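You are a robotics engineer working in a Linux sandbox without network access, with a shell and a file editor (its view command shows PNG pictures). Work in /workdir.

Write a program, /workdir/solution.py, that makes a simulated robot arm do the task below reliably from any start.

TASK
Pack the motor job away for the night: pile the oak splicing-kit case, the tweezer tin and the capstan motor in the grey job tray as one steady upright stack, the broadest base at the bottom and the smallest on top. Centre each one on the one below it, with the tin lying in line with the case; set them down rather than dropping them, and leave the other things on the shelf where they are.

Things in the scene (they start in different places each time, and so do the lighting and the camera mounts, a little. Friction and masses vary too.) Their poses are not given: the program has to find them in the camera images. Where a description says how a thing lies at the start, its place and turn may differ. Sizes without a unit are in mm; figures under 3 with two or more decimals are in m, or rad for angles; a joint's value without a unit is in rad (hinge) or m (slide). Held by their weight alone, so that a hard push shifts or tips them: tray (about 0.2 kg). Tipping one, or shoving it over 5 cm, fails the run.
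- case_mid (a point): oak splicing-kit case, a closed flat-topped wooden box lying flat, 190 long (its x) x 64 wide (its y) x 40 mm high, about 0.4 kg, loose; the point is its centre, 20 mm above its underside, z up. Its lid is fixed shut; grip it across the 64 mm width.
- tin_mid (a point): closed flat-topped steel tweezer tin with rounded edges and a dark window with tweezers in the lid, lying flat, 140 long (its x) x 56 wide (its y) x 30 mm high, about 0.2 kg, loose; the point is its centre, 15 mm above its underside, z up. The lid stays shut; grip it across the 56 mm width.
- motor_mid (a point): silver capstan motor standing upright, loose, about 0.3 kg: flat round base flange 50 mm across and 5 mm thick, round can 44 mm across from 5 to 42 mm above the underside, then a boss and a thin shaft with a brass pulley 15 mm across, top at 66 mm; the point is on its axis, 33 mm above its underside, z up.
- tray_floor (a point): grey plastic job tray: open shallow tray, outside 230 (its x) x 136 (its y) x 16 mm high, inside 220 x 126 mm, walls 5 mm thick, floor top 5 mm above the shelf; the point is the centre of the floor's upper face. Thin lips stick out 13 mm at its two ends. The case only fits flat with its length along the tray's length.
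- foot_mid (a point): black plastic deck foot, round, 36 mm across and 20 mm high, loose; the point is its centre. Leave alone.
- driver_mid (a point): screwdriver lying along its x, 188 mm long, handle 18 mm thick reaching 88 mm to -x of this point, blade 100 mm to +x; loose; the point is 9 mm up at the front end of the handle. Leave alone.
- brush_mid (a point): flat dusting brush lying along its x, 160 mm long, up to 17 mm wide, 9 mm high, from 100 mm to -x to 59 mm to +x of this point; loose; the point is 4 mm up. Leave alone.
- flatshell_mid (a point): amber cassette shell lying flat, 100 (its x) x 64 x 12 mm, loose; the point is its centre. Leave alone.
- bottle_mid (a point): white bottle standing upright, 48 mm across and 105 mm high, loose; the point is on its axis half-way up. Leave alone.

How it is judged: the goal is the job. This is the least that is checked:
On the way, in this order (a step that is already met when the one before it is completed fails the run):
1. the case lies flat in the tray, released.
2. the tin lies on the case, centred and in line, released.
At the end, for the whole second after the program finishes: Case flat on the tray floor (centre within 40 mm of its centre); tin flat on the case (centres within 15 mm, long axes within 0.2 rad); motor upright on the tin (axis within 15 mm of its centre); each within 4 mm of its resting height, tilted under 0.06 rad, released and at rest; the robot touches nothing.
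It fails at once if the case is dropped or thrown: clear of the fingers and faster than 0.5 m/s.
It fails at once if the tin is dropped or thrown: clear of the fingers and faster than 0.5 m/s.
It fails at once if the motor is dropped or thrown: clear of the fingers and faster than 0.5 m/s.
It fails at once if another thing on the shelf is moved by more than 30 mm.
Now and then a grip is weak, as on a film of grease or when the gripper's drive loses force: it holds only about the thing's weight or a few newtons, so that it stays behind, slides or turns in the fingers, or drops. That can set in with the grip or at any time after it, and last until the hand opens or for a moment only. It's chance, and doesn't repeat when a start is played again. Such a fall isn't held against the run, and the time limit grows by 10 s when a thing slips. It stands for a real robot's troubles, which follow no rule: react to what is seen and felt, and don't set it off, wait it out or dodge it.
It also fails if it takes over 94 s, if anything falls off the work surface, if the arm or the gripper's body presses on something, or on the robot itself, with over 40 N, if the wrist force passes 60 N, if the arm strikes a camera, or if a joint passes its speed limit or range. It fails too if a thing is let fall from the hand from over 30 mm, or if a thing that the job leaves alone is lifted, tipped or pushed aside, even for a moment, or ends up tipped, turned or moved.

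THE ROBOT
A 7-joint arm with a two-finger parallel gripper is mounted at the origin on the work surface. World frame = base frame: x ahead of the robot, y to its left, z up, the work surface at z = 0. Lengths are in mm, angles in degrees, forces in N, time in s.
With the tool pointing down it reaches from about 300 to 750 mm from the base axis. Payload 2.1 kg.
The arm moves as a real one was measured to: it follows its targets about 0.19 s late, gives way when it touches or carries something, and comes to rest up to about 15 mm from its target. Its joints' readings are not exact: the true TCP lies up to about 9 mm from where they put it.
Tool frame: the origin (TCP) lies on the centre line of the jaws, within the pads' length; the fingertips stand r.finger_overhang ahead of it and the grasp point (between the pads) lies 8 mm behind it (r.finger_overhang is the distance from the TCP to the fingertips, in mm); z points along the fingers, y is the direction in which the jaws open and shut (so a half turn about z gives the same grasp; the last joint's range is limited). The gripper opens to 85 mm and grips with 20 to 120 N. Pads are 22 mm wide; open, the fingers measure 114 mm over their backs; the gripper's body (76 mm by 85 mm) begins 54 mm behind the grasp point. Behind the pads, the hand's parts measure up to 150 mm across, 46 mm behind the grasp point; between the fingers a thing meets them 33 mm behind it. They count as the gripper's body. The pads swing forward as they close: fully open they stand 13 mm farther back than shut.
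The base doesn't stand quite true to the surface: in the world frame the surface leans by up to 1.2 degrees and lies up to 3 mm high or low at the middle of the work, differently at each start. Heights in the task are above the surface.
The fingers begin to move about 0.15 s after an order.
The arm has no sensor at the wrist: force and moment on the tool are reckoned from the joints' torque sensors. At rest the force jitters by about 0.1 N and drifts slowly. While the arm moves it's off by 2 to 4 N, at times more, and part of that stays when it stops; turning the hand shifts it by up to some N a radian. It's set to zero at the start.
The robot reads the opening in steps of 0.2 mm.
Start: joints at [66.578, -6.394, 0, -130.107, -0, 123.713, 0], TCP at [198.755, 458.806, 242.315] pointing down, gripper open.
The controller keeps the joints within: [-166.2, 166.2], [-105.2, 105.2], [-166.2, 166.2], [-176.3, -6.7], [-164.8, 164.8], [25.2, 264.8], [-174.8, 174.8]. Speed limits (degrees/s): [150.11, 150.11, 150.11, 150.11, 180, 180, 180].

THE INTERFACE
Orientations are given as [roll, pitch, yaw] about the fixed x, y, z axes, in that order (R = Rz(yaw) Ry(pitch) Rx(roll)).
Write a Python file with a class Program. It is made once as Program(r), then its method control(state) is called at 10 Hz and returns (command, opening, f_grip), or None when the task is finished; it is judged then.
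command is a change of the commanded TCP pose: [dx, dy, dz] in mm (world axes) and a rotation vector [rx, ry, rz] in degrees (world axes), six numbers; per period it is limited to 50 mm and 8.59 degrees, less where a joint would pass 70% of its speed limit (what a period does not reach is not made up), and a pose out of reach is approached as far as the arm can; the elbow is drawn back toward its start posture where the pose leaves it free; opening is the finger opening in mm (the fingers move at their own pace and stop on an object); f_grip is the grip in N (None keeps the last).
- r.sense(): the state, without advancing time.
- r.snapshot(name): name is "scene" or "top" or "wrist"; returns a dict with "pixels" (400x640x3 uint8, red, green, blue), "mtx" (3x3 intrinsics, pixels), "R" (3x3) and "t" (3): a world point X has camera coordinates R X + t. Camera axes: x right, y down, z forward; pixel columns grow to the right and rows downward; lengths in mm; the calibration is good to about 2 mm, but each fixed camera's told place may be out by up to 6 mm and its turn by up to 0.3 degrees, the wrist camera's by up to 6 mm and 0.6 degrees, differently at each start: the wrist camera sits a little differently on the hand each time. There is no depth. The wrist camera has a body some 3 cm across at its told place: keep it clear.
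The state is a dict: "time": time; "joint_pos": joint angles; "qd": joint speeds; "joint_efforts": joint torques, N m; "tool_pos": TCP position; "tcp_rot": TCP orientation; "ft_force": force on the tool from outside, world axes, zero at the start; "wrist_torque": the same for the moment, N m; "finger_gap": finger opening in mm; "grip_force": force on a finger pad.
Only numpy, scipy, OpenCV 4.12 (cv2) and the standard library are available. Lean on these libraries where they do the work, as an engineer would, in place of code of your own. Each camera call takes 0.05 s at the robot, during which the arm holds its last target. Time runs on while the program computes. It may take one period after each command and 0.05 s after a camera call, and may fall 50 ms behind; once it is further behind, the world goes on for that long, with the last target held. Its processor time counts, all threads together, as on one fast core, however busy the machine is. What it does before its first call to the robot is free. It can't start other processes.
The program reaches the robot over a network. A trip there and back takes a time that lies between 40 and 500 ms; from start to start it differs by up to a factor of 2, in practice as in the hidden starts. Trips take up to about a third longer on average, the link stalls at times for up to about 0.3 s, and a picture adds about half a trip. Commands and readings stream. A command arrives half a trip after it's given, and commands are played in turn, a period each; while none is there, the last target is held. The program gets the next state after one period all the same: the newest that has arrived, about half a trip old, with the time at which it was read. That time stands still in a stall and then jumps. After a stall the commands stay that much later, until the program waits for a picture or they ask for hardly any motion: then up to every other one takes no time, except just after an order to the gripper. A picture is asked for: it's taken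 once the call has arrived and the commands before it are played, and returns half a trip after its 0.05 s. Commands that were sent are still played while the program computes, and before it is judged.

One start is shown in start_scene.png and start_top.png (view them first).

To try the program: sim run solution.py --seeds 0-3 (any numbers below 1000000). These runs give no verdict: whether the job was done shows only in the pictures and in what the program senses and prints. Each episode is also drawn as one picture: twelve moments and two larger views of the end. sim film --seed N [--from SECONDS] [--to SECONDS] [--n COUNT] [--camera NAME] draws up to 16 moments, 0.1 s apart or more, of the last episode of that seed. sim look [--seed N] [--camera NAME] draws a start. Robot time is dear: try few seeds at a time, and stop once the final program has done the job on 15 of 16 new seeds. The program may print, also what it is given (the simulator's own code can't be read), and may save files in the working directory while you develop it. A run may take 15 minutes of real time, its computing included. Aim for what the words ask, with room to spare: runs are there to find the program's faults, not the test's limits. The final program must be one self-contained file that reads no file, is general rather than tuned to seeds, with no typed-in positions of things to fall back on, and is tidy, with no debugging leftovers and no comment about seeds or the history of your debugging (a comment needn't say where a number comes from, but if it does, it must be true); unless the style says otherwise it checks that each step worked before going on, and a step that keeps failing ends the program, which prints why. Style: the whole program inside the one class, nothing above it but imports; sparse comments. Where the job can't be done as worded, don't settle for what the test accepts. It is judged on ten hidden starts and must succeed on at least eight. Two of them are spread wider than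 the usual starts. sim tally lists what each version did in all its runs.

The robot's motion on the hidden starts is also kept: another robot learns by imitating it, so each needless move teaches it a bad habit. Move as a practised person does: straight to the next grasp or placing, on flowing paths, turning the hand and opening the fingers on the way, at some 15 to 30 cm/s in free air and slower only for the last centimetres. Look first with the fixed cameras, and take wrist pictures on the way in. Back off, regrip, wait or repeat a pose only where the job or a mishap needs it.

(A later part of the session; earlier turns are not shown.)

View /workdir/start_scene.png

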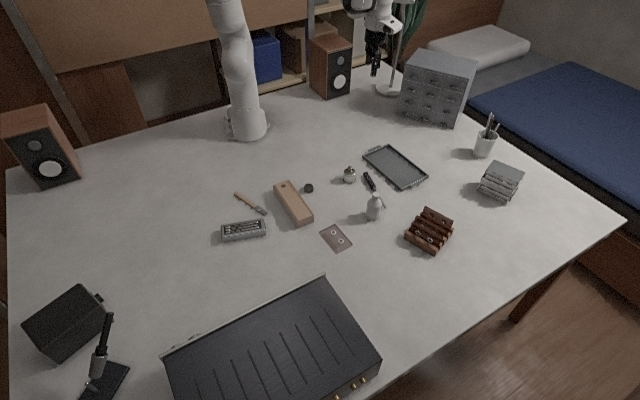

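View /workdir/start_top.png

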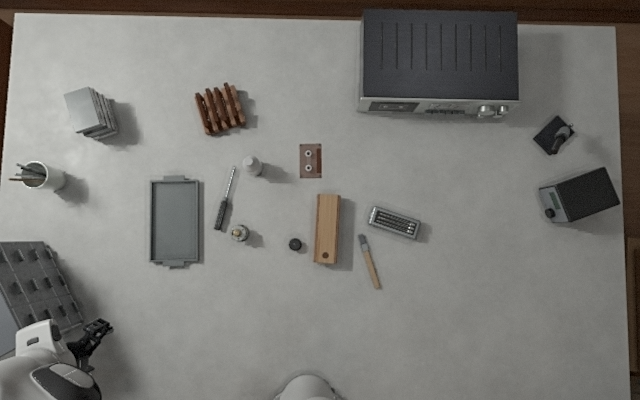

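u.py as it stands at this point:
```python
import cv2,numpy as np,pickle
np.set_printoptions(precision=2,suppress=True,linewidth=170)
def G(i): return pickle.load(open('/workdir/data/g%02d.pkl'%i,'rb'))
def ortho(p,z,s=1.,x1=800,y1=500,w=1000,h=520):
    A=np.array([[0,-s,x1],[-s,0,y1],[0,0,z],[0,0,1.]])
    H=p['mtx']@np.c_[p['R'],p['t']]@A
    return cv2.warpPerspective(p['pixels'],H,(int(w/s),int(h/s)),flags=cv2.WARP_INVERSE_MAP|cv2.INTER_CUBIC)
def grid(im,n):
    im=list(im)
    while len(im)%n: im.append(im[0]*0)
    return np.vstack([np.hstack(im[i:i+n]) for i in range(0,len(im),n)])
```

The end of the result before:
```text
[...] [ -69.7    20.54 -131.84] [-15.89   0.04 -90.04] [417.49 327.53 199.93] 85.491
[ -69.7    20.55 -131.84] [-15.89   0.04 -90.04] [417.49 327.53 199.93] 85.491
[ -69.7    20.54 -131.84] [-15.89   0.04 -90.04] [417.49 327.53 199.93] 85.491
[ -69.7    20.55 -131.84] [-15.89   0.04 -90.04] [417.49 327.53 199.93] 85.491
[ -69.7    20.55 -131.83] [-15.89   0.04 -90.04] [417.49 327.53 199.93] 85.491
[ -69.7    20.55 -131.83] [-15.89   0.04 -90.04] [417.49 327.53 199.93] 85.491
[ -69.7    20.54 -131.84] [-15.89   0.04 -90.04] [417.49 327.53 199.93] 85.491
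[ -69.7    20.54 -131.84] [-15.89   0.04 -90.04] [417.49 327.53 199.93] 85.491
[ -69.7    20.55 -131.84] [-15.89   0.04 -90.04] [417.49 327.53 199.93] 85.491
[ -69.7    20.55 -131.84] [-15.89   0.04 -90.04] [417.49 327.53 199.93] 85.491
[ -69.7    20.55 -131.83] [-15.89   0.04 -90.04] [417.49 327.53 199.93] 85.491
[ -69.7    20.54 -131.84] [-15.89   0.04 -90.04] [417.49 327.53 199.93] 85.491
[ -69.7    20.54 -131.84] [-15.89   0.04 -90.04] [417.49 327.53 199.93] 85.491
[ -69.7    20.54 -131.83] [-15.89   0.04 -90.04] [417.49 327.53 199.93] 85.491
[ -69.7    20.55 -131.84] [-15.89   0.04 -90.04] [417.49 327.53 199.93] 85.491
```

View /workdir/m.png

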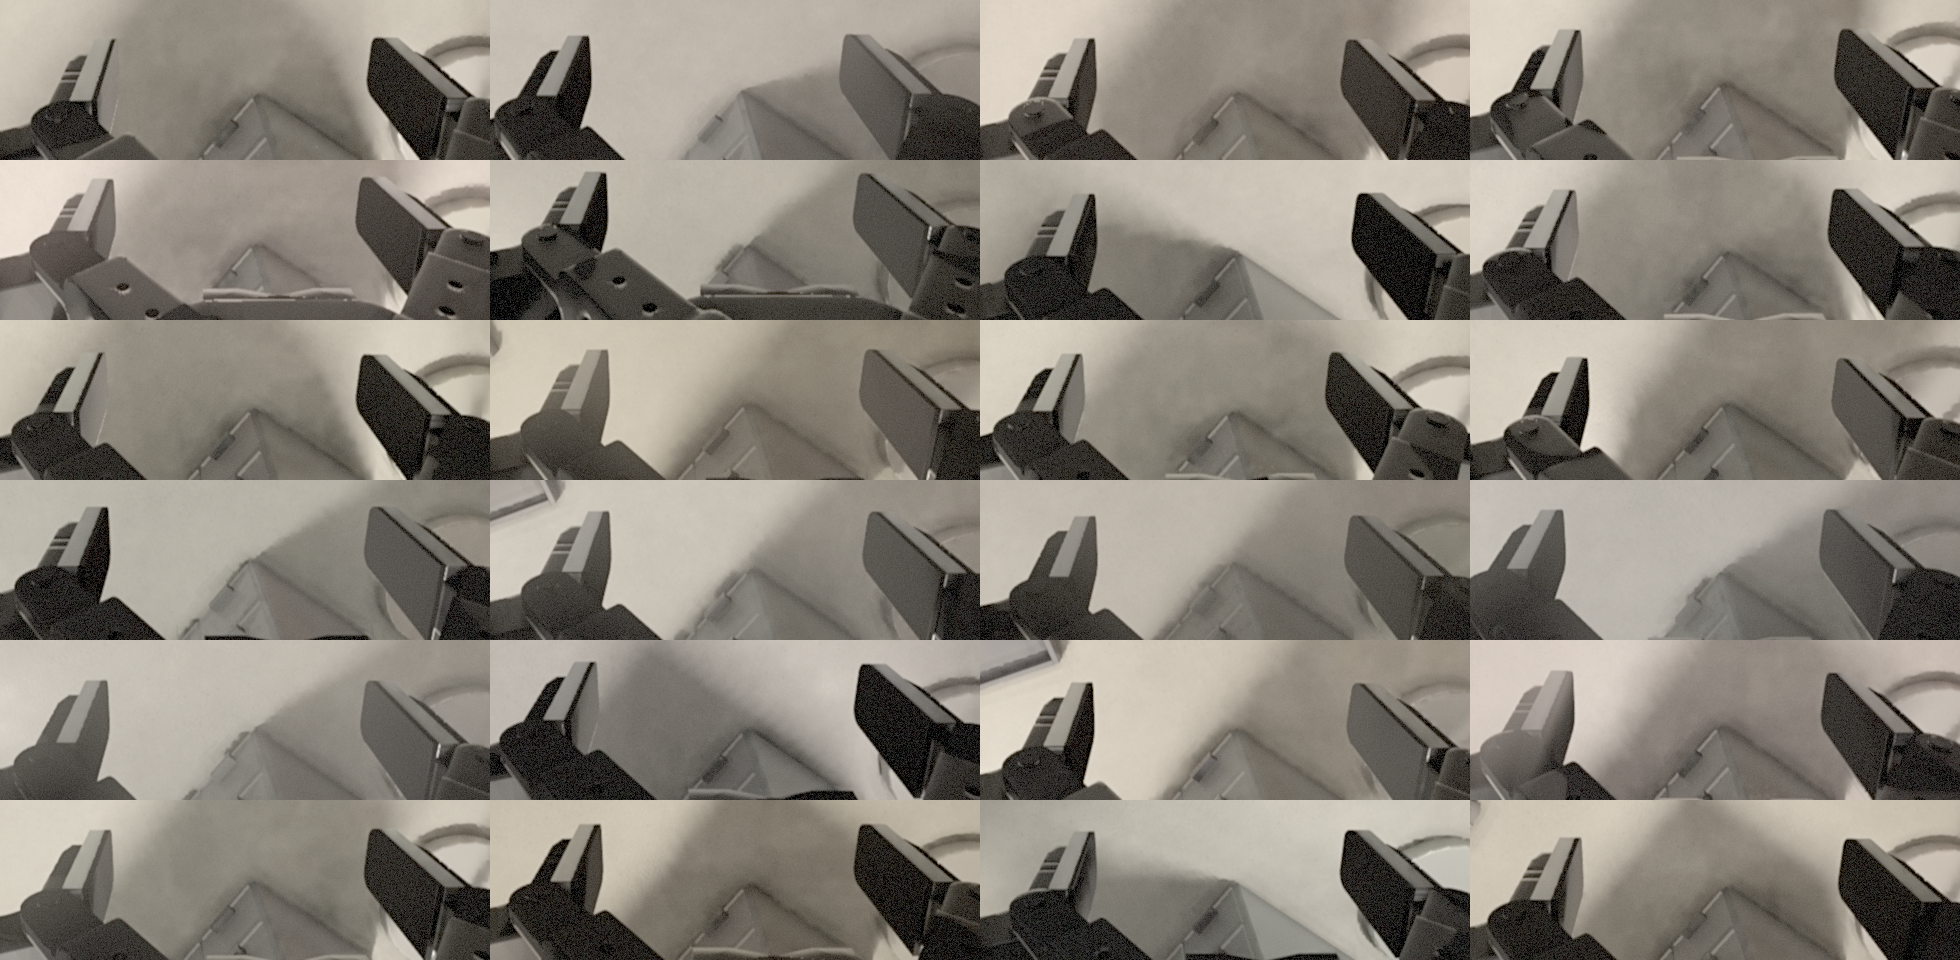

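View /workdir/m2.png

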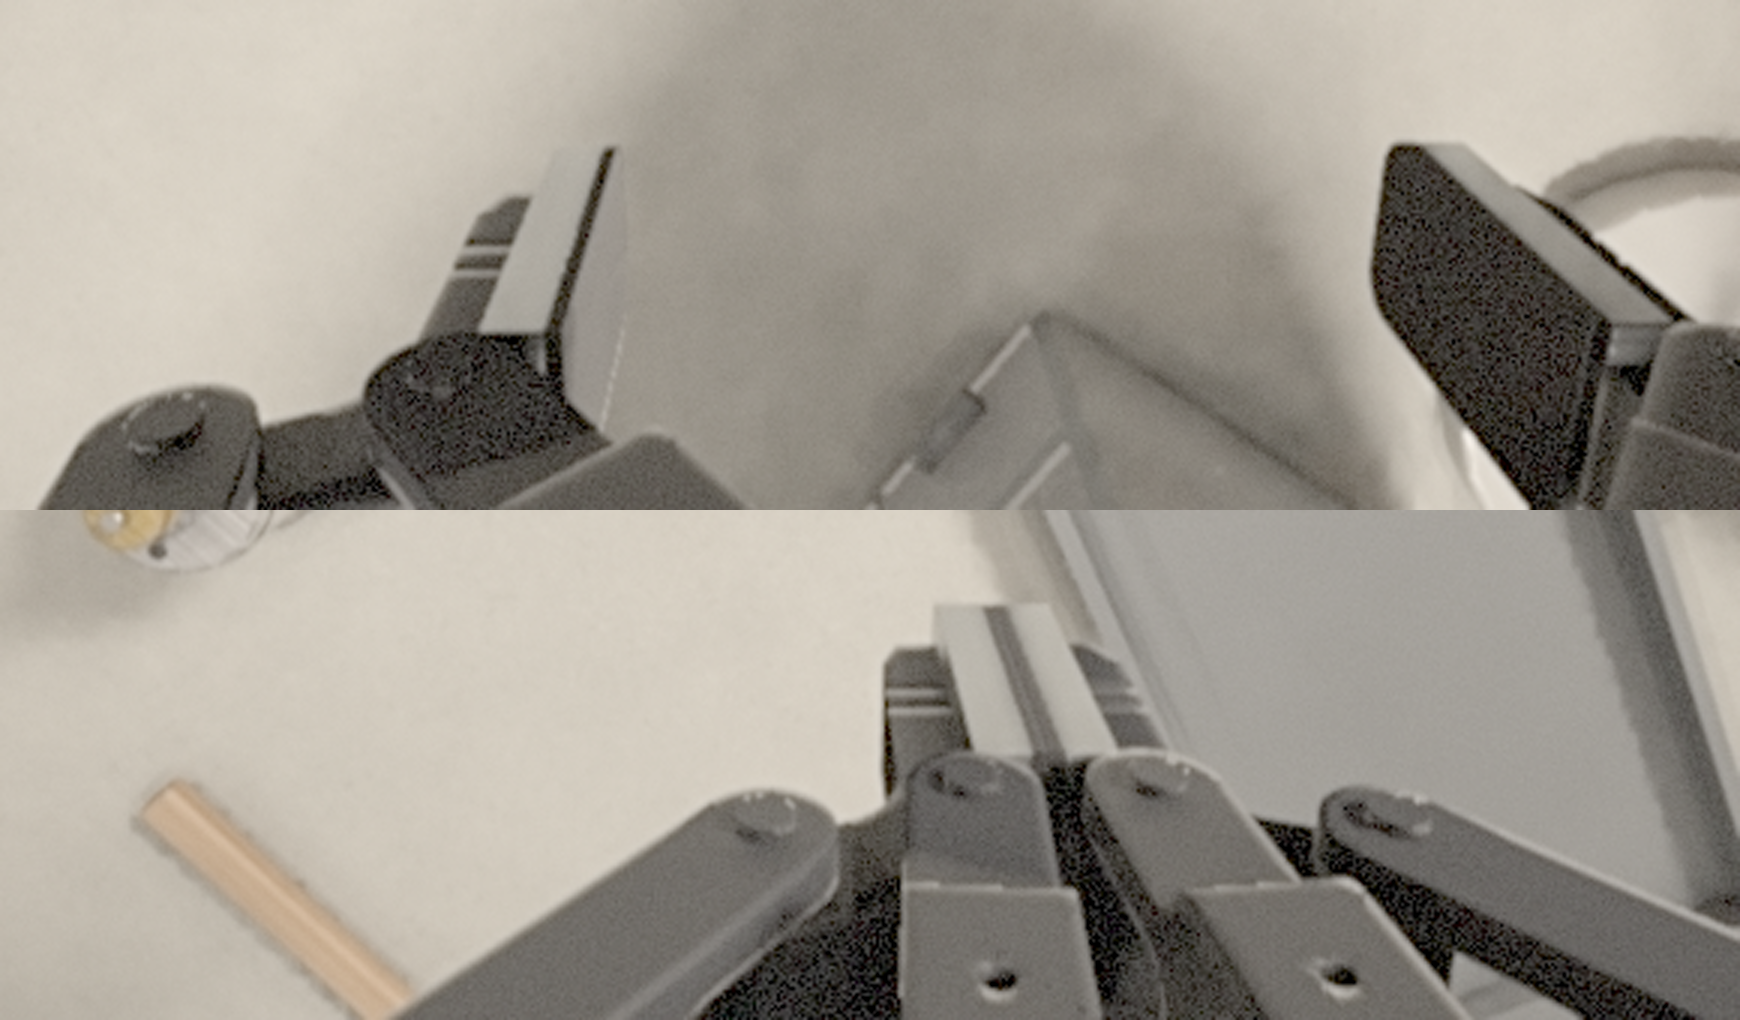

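```bash
cd /workdir; cat > det.py <<'E'
from u import *
import time
S=3.;X1,Y1=900,660
def feats(p):
    im=ortho(p,20,S,X1,Y1,1320,750).astype('f4')+2
    im/=np.median(im[50:200,80:360].reshape(-1,3),0)
    g=im.mean(2)
    bg=cv2.medianBlur(np.clip(g[::3,::3]*128,0,255).astype('u1'),35).astype('f4')/128
    rel=g/cv2.resize(cv2.GaussianBlur(bg,(0,0),2),g.shape[::-1])
    warm=(im[...,0]-im[...,2])/(g+.15)
    yel=(im[...,1]-im[...,2])/(g+.15)
    hp=np.abs(rel-cv2.medianBlur(rel,5))
    ramp=lambda v,a,b:np.clip((v-a)/(b-a),0,1)
    grey=1-ramp(warm,.08,.2)
    return dict(oak=ramp(warm,.12,.3)*ramp(rel,.5,.7),grey=ramp(rel,.95,.75)*grey,busy=ramp(hp,.02,.12)*grey,black=ramp(rel,.6,.4)*grey,brass=ramp(yel,.04,.2),white=ramp(rel,1.,1.15),warm=1-grey)
if __name__=='__main__':
  o=[]
  for i in (0,6,22):
    f=feats(G(i)['top']); o+=[f[k] for k in('oak','grey','busy','black','brass','white')]
  cv2.imwrite('m.png',grid(o,3)*255)
E
python3 det.py
```

View /workdir/m.png

```text
[ WARN:0@0.356] global loadsave.cpp:1063 imwrite_ Unsupported depth image for selected encoder is fallbacked to CV_8U.
```

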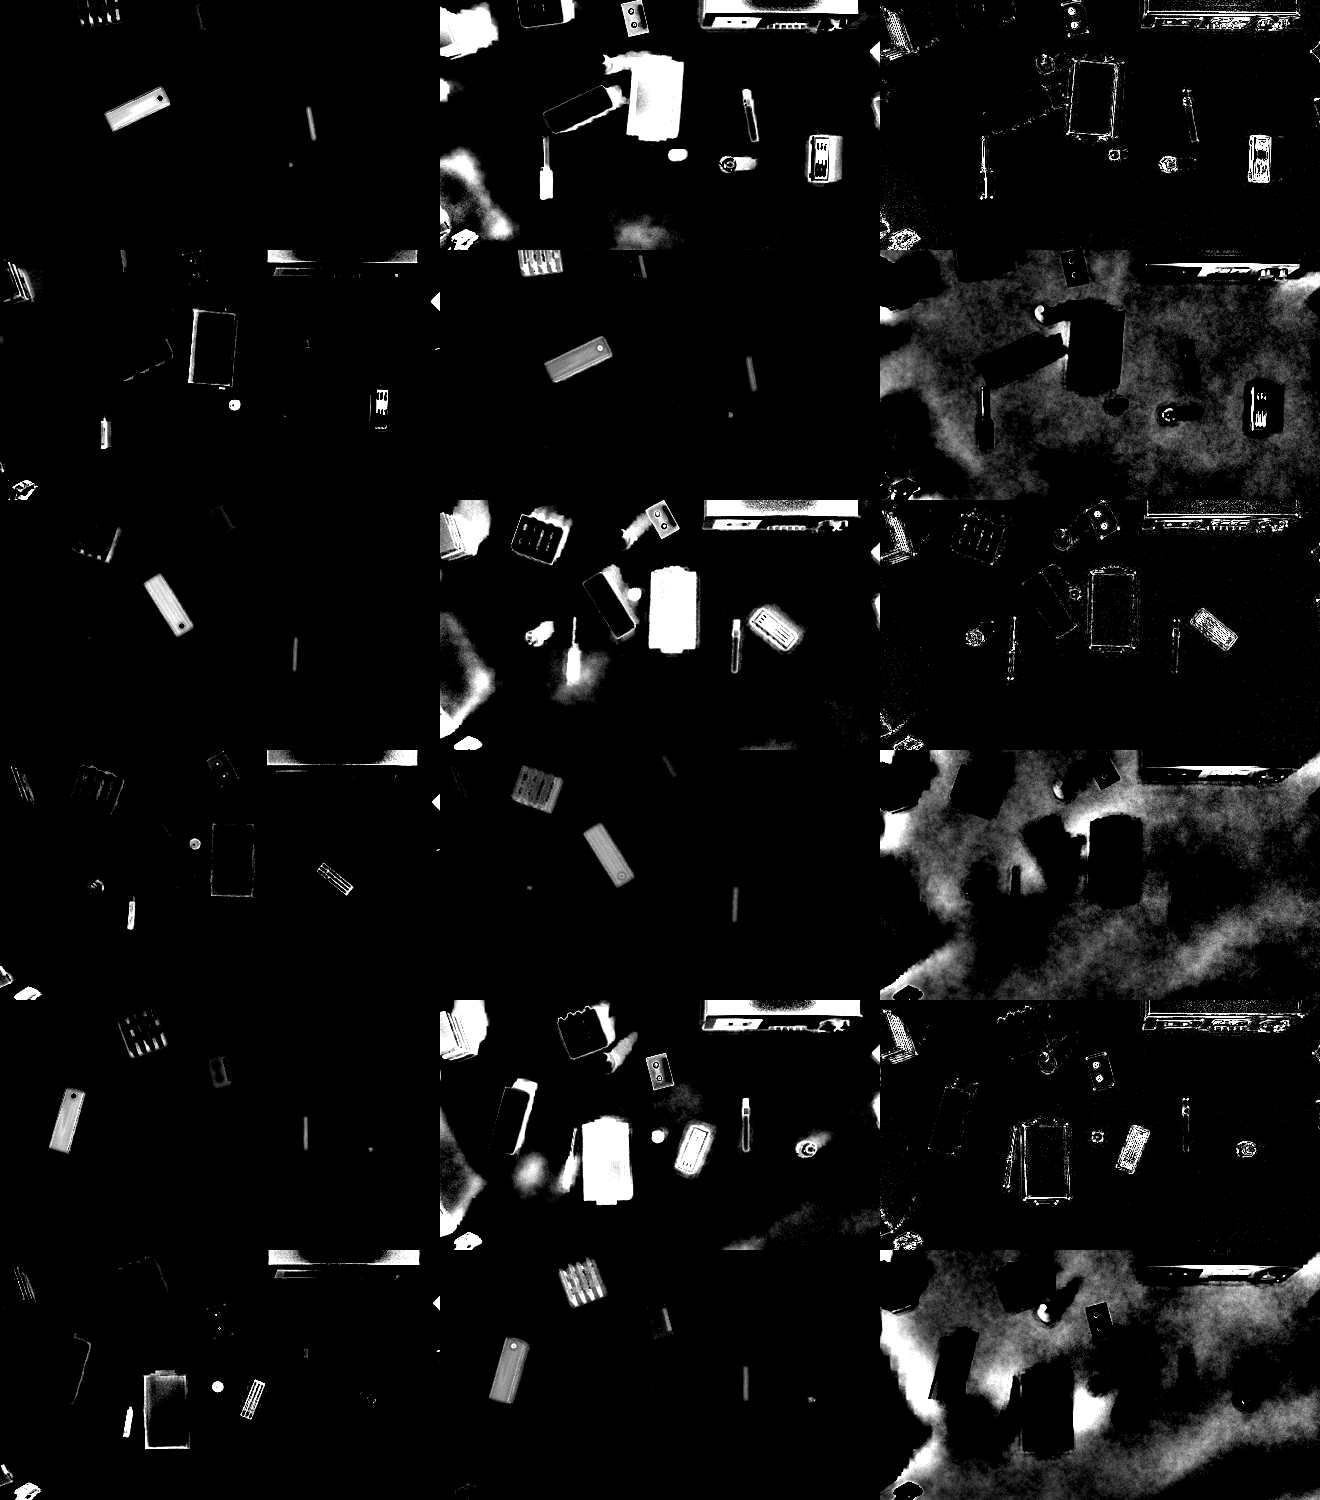

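```bash
cd /workdir; python3 -c "
from u import *
o=[]
for i in range(12):
  for n in ('top','scene'):
    a=ortho(G(i)[n],100,1.,860,290,280,280)[...,::-1]
    o.append(a)
cv2.imwrite('m.png',np.clip((grid(o,6)-40.)*1.7,0,255).astype('u1'))"
```

View /workdir/m.png

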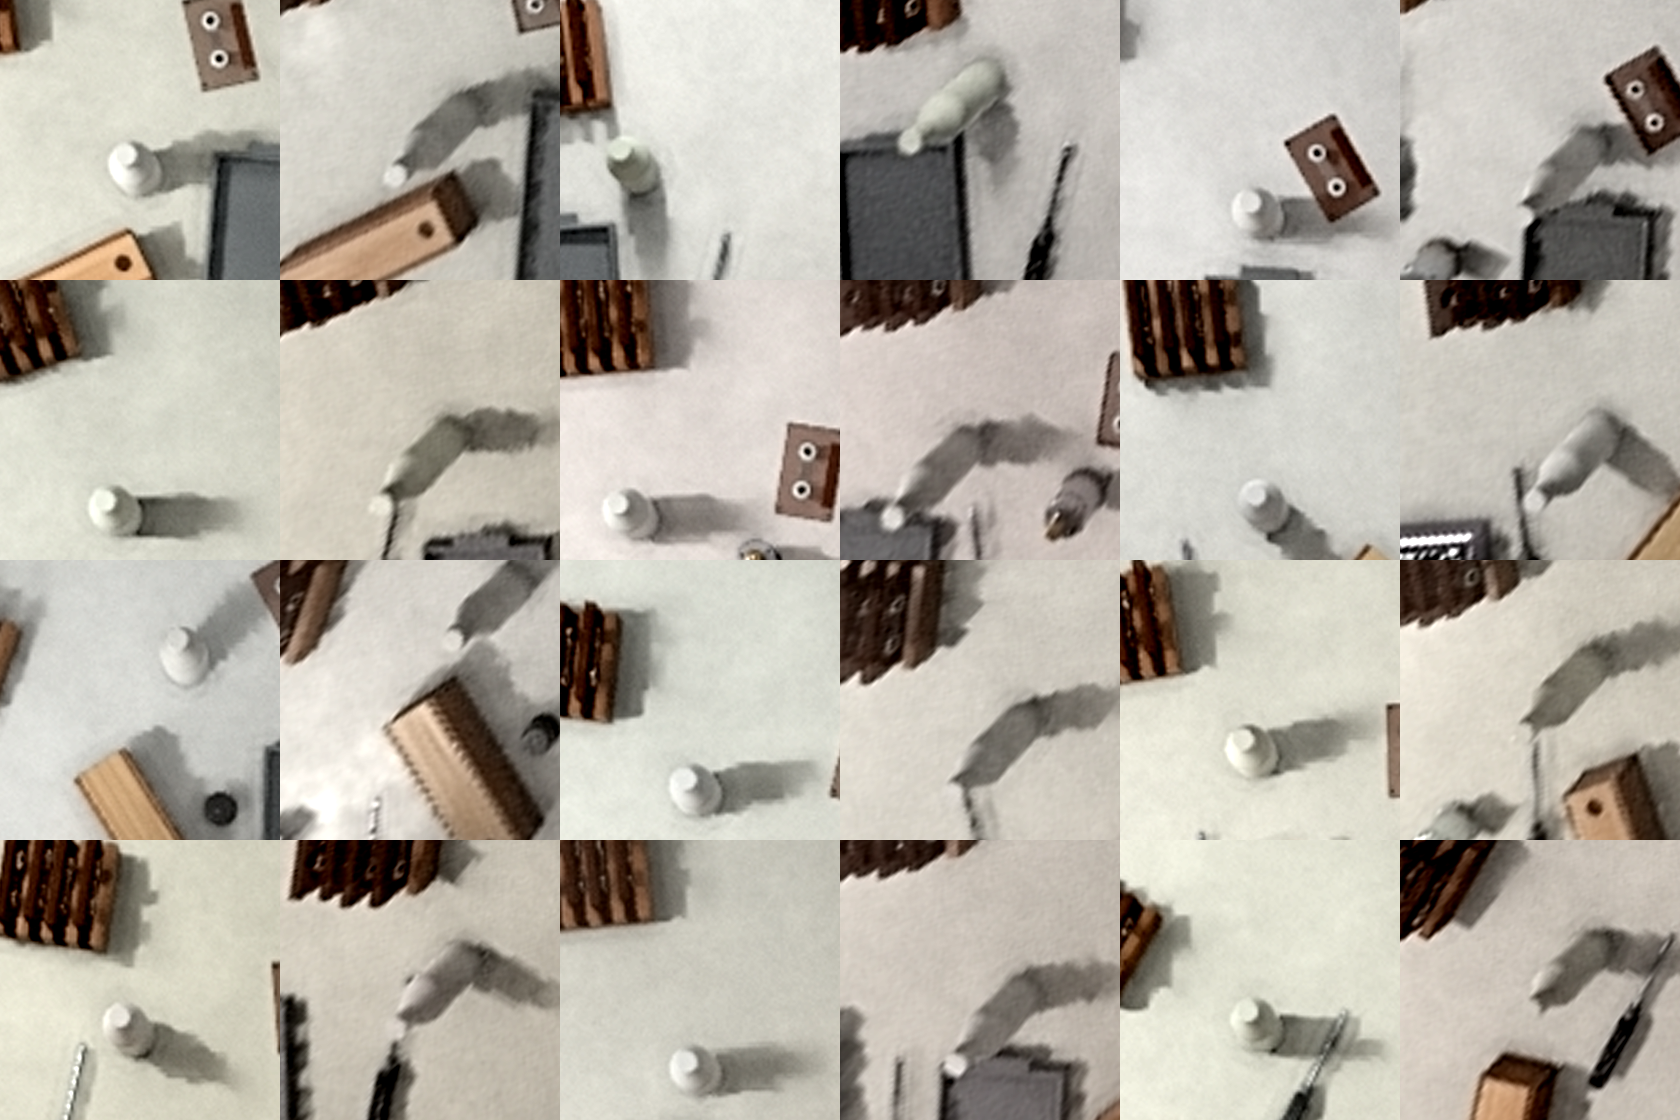

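```bash
cd /workdir; cat > per.py <<'E'
import cv2
import numpy as np
from scipy import ndimage
from scipy.spatial.transform import Rotation


class Program:
    # length, width, height
    SIZE = {"case": (190, 64, 40), "tin": (140, 56, 30), "motor": (50, 50, 66),
            "tray": (230, 136, 16), "foot": (36, 36, 20), "bottle": (48, 48, 105),
            "driver": (88, 18, 18), "brush": (160, 17, 9), "shell": (100, 64, 12)}
    # round things as stacked cylinders: radius, bottom, top
    DRUMS = {"motor": ((25, 0, 5), (22, 5, 42), (7.5, 57, 66)), "foot": ((18, 0, 20),),
             "bottle": ((24, 0, 70), (11, 90, 105))}
    CELL, MAP_X, MAP_Y, MAP_Z = 3.5, 900, 660, 20

    def __init__(self, r):
        cv2.setNumThreads(1)
        self.r = r
        self.rng = np.random.default_rng(0)

    @staticmethod
    def frame(xyz, yaw=0.0, pitch=0.0, roll=0.0):
        T = np.eye(4)
        T[:3, :3] = Rotation.from_euler("ZYX", [yaw, pitch, roll], degrees=True).as_matrix()
        T[:3, 3] = xyz
        return T

    @staticmethod
    def apply(T, points):
        return np.asarray(points, float) @ T[:3, :3].T + T[:3, 3]

    @staticmethod
    def ramp(value, zero, one):
        return np.clip((value - zero) / (one - zero), 0, 1)

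    def tip(self, gap):
        return self.r.finger_overhang - 13 * (gap / 85) ** 2.4

    def project(self, pic, points):
        h = self.apply(pic["view"], points) @ pic["mtx"].T
        return h[..., :2] / h[..., 2:]

    def on_plane(self, pic, point, z):
        eye = pic["eye"]
        return eye + (point - eye) * (z - eye[2]) / (point[2] - eye[2])

    def prepare(self, pic):
        view = np.eye(4)
        view[:3, :3], view[:3, 3] = pic["R"], pic["t"]
        rgb = pic["pixels"].astype(np.float32)
        grey = rgb @ np.float32([1, 1, 1]) / 3 + 25
        tones = cv2.merge([np.log(grey), (rgb[..., 0] - rgb[..., 2]) / grey])
        return {"rgb": rgb, "tones": tones, "mtx": np.asarray(pic["mtx"]), "view": view,
                "eye": np.linalg.inv(view)[:3, 3]}

    def cues(self, pic):
        c = self.CELL
        plane = [[0, -c, self.MAP_X], [-c, 0, self.MAP_Y], [0, 0, self.MAP_Z], [0, 0, 1]]
        size = int(2 * self.MAP_Y / c), int(760 / c)
        rgb = cv2.warpPerspective(pic["rgb"], pic["mtx"] @ pic["view"][:3] @ plane, size,
                                  flags=cv2.WARP_INVERSE_MAP | cv2.INTER_CUBIC, borderMode=cv2.BORDER_REPLICATE)
        rgb /= np.median(rgb[40:-40:3, 60:-60:3], (0, 1))
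        grey = rgb.mean(2)
        shelf = cv2.medianBlur(np.clip(grey[::3, ::3] * 128, 1, 255).astype(np.uint8), 35)
        light = grey / cv2.resize(cv2.GaussianBlur(shelf / np.float32(128), (0, 0), 2), size)
        warm = (rgb[..., 0] - rgb[..., 2]) / (grey + 0.15)
        yellow = (rgb[..., 1] - rgb[..., 2]) / (grey + 0.15)
        plain = self.ramp(warm, 0.2, 0.08)
        gx, gy = (cv2.Sobel(light, cv2.CV_32F, *d, scale=1 / 8) for d in ((1, 0), (0, 1)))
        power = gx * gx + gy * gy + 0.015 ** 2
        return {"oak": self.ramp(warm, 0.1, 0.22) * self.ramp(light, 0.5, 0.7),
                "amber": self.ramp(warm, 0.03, 0.12) * self.ramp(light, 0.95, 0.8),
                "grey": self.ramp(light, 0.95, 0.7) * plain,
                "black": self.ramp(light, 0.7, 0.4) * plain,
                "busy": self.ramp(np.abs(light - cv2.medianBlur(light, 5)), 0.02, 0.12) * plain,
                "brass": self.ramp(yellow, 0.02, 0.1),
                "cos2": (gx * gx - gy * gy) / power, "sin2": 2 * gx * gy / power}

    def match(self, cues, name, free):
        """Best places for a thing in the map of cues, as (score, x, y, yaw)."""
        length, width, _ = self.SIZE[name]
        n = int((np.hypot(length, width) / 2 + 14) / self.CELL)
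        y, x = np.meshgrid(*[-self.CELL * np.arange(-n, n + 1)] * 2)
        is_round = name in self.DRUMS
        best, turn = np.full(free.shape, -9.0, np.float32), np.zeros(free.shape)
        step = 6 if name == "tray" else 10
        for yaw in [0] if is_round else range(-90, 90, step):
            c, s = np.cos(np.radians(yaw)), np.sin(np.radians(yaw))
            out = np.hypot(x, y) - width / 2 if is_round else np.maximum(
                abs(c * x + s * y) - length / 2, abs(c * y - s * x) - width / 2)
            band = lambda a, b: (m := (out >= a) & (out < b)) / m.sum()
            body = band(-99, 0) - band(2, 12)
            rim = band(-3, 3)
            angle = 2 * np.arctan2(x, y)
            kernels = {"case": {"oak": body}, "tin": {"busy": body}, "brush": {"oak": body},
                       "shell": {"amber": body}, "driver": {"black": body}, "foot": {"black": body},
                       "tray": {"grey": body, "busy": band(-6, 2) - 2 * band(-99, -12)} if name == "tray" else None,
                       "motor": {"brass": band(-99, -15) - band(-8, 8), "busy": band(-99, 0) - band(6, 14)} if name == "motor" else None,
                       "bottle": {"cos2": rim * np.cos(angle), "sin2": rim * np.sin(angle)}}[name]
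            score = sum(cv2.filter2D(cues[k], -1, v.astype(np.float32)) for k, v in kernels.items())
            turn[score > best] = yaw
            best = np.maximum(best, score)
        best[~free] = -9
        rows, cols = np.nonzero((best == ndimage.maximum_filter(best, 9)) & free)
        return [(best[i, j], self.MAP_X - self.CELL * i, self.MAP_Y - self.CELL * j, turn[i, j])
                for i, j in sorted(zip(rows, cols), key=lambda k: -best[k])[:8]]
E
cat > t1.py <<'E'
from u import *; from per import Program; import time,types
P=Program(types.SimpleNamespace(finger_overhang=11)); o=[]
for i in range(24):
    t=time.time(); pic=P.prepare(G(i)['top']); cu=P.cues(pic)
    h,w=cu['oak'].shape; y,x=np.meshgrid(P.MAP_Y-P.CELL*np.arange(w),P.MAP_X-P.CELL*np.arange(h))
    rad=np.hypot(x,y); out=''; im=ortho(G(i)['top'],20,2.5,900,660,1320,700)[...,::-1].copy()
    taken=np.zeros((h,w),bool)
    for n in ('case','tray','tin','shell','brush','driver','motor','foot','bottle'):
        free=(rad>250)&(rad<(790 if n in('case','tray','tin','motor') else 900))&(x>220)&(x<850)&(abs(y)<580)&~taken
        c=P.match(cu,n,free); s,a,b,yaw=c[0]; L,W,_=P.SIZE[n]
        out+=' %s %.2f/%.2f'%(n,s,c[1][0])
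        cs,sn=np.cos(np.radians(yaw)),np.sin(np.radians(yaw))
        m=(abs(cs*(x-a)+sn*(y-b))<L/2+5)&(abs(cs*(y-b)-sn*(x-a))<W/2+5); taken|=m
        for k in cu: cu[k][m]=0
        cv2.polylines(im,[cv2.boxPoints((((660-b)/2.5,(900-a)/2.5),(W/2.5,L/2.5),-yaw)).astype(int)],1,(0,0,255)); cv2.putText(im,n[:3],(int((660-b)/2.5),int((900-a)/2.5)),0,.4,(255,0,0))
    print(i,'%.2f'%(time.time()-t),out); o.append(im[:,30:-30])
cv2.imwrite('m.png',grid(o,4))
E
OMP_NUM_THREADS=1 python3 t1.py
```

View /workdir/m.png

```text
0 4.04  case 0.80/0.13 tray 0.70/0.44 tin 0.52/0.30 shell 0.67/0.29 brush 0.52/0.52 driver 0.69/0.30 motor 1.22/0.58 foot 0.86/0.34 bottle 0.51/0.44
1 4.11  case 0.78/0.18 tray 0.92/0.86 tin 0.64/0.14 shell 0.84/0.51 brush 0.52/0.52 driver 0.83/0.35 motor 1.05/0.46 foot 0.90/0.56 bottle 0.48/0.42
2 3.96  case 0.80/0.18 tray 0.75/0.49 tin 0.56/0.21 shell 0.87/0.31 brush 0.57/0.57 driver 0.70/0.33 motor 1.16/0.26 foot 0.85/0.40 bottle 0.56/0.50
3 3.74  case 0.85/0.20 tray 0.76/0.41 tin 0.64/0.23 shell 0.79/0.52 brush 0.47/0.47 driver 0.69/0.40 motor 1.02/0.28 foot 0.85/0.48 bottle 0.54/0.53
4 3.96  case 0.86/0.20 tray 0.91/0.44 tin 0.59/0.22 shell 0.80/0.50 brush 0.45/0.45 driver 0.77/0.37 motor 1.21/0.31 foot 0.81/0.41 bottle 0.50/0.49
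5 3.38  case 0.81/0.18 tray 0.64/0.38 tin 0.60/0.42 shell 0.58/0.50 brush 0.46/0.46 driver 0.84/0.64 motor 1.26/0.29 foot 0.74/0.40 bottle 0.53/0.47
6 3.72  case 0.89/0.19 tray 0.85/0.42 tin 0.51/0.18 shell 0.77/0.53 brush 0.34/0.34 driver 0.82/0.25 motor 0.73/0.37 foot 0.73/0.22 bottle 0.48/0.47
7 3.96  case 0.80/0.19 tray 0.79/0.37 tin 0.53/0.33 shell 0.76/0.51 brush 0.55/0.55 driver 0.76/0.43 motor 1.18/0.59 foot 0.86/0.41 bottle 0.53/0.47
8 3.91  case 0.88/0.20 tray 0.74/0.39 tin 0.50/0.22 shell 0.80/0.53 brush 0.46/0.46 driver 0.74/0.40 motor 1.06/0.24 foot 0.82/0.36 bottle 0.59/0.49
9 3.46  case 0.82/0.21 tray 0.83/0.37 tin 0.49/0.19 shell 0.82/0.52 brush 0.44/0.44 driver 0.70/0.46 motor 1.11/0.49 foot 0.81/0.29 bottle 0.49/0.48
10 3.52  case 0.89/0.21 tray 0.70/0.39 tin 0.57/0.23 shell 0.73/0.51 brush 0.41/0.41 driver 0.57/0.54 motor 0.95/0.25 foot 0.74/0.33 bottle 0.52/0.46
11 3.75  case 0.84/0.19 tray 0.82/0.45 tin 0.55/0.22 shell 0.87/0.52 brush 0.56/0.56 driver 0.72/0.47 motor 1.18/0.57 foot 0.82/0.33 bottle 0.47/0.46
12 4.24  case 0.85/0.11 tray 0.74/0.41 tin 0.58/0.28 shell 0.84/0.51 brush 0.49/0.49 driver 0.67/0.41 motor 1.16/0.40 foot 0.77/0.46 bottle 0.47/0.42
13 4.44  case 0.83/0.20 tray 0.90/0.48 tin 0.64/0.17 shell 0.56/0.49 brush 0.42/0.42 driver 0.74/0.39 motor 1.14/0.22 foot 0.80/0.26 bottle 0.46/0.45
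14 3.95  case 0.78/0.17 tray 0.84/0.43 tin 0.49/0.33 shell 0.84/0.51 brush 0.47/0.47 driver 0.84/0.69 motor 1.00/0.46 foot 0.87/0.44 bottle 0.51/0.45
15 3.83  case 0.85/0.20 tray 0.82/0.48 tin 0.61/0.18 shell 0.51/0.51 brush 0.28/0.28 driver 0.73/0.36 motor 0.82/0.34 foot 0.75/0.38 bottle 0.54/0.45
16 3.79  case 0.82/0.22 tray 0.90/0.42 tin 0.54/0.18 shell 0.84/0.51 brush 0.47/0.46 driver 0.83/0.51 motor 1.29/0.30 foot 0.86/0.49 bottle 0.52/0.49
17 3.80  case 0.84/0.24 tray 0.74/0.43 tin 0.62/0.30 shell 0.67/0.51 brush 0.40/0.40 driver 0.63/0.38 motor 1.17/0.28 foot 0.67/0.30 bottle 0.53/0.52
18 3.46  case 0.77/0.21 tray 0.88/0.40 tin 0.63/0.24 shell 0.79/0.48 brush 0.24/0.24 driver 0.73/0.43 motor 1.02/0.51 foot 0.82/0.37 bottle 0.53/0.50
19 4.02  case 0.80/0.24 tray 0.81/0.42 tin 0.62/0.22 shell 0.70/0.49 brush 0.42/0.42 driver 0.61/0.37 motor 1.32/0.24 foot 0.80/0.36 bottle 0.54/0.46
20 3.78  case 0.77/0.18 tray 0.67/0.41 tin 0.55/0.38 shell 0.82/0.51 brush 0.23/0.23 driver 0.79/0.51 motor 1.02/0.39 foot 0.84/0.40 bottle 0.53/0.49
21 3.75  case 0.73/0.25 tray 0.81/0.42 tin 0.42/0.25 shell 0.74/0.49 brush 0.46/0.46 driver 0.61/0.33 motor 0.99/0.42 foot 0.82/0.29 bottle 0.56/0.50
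22 3.30  case 0.83/0.17 tray 0.91/0.48 tin 0.61/0.17 shell 0.83/0.52 brush 0.39/0.39 driver 0.91/0.31 motor 1.11/0.70 foot 0.86/0.36 bottle 0.48/0.46
23 4.03  case 0.74/0.23 tray 0.87/0.44 tin 0.52/0.23 shell 0.86/0.46 brush 0.46/0.46 driver 0.75/0.69 motor 1.13/0.40 foot 0.85/0.36 bottle 0.46/0.46
```

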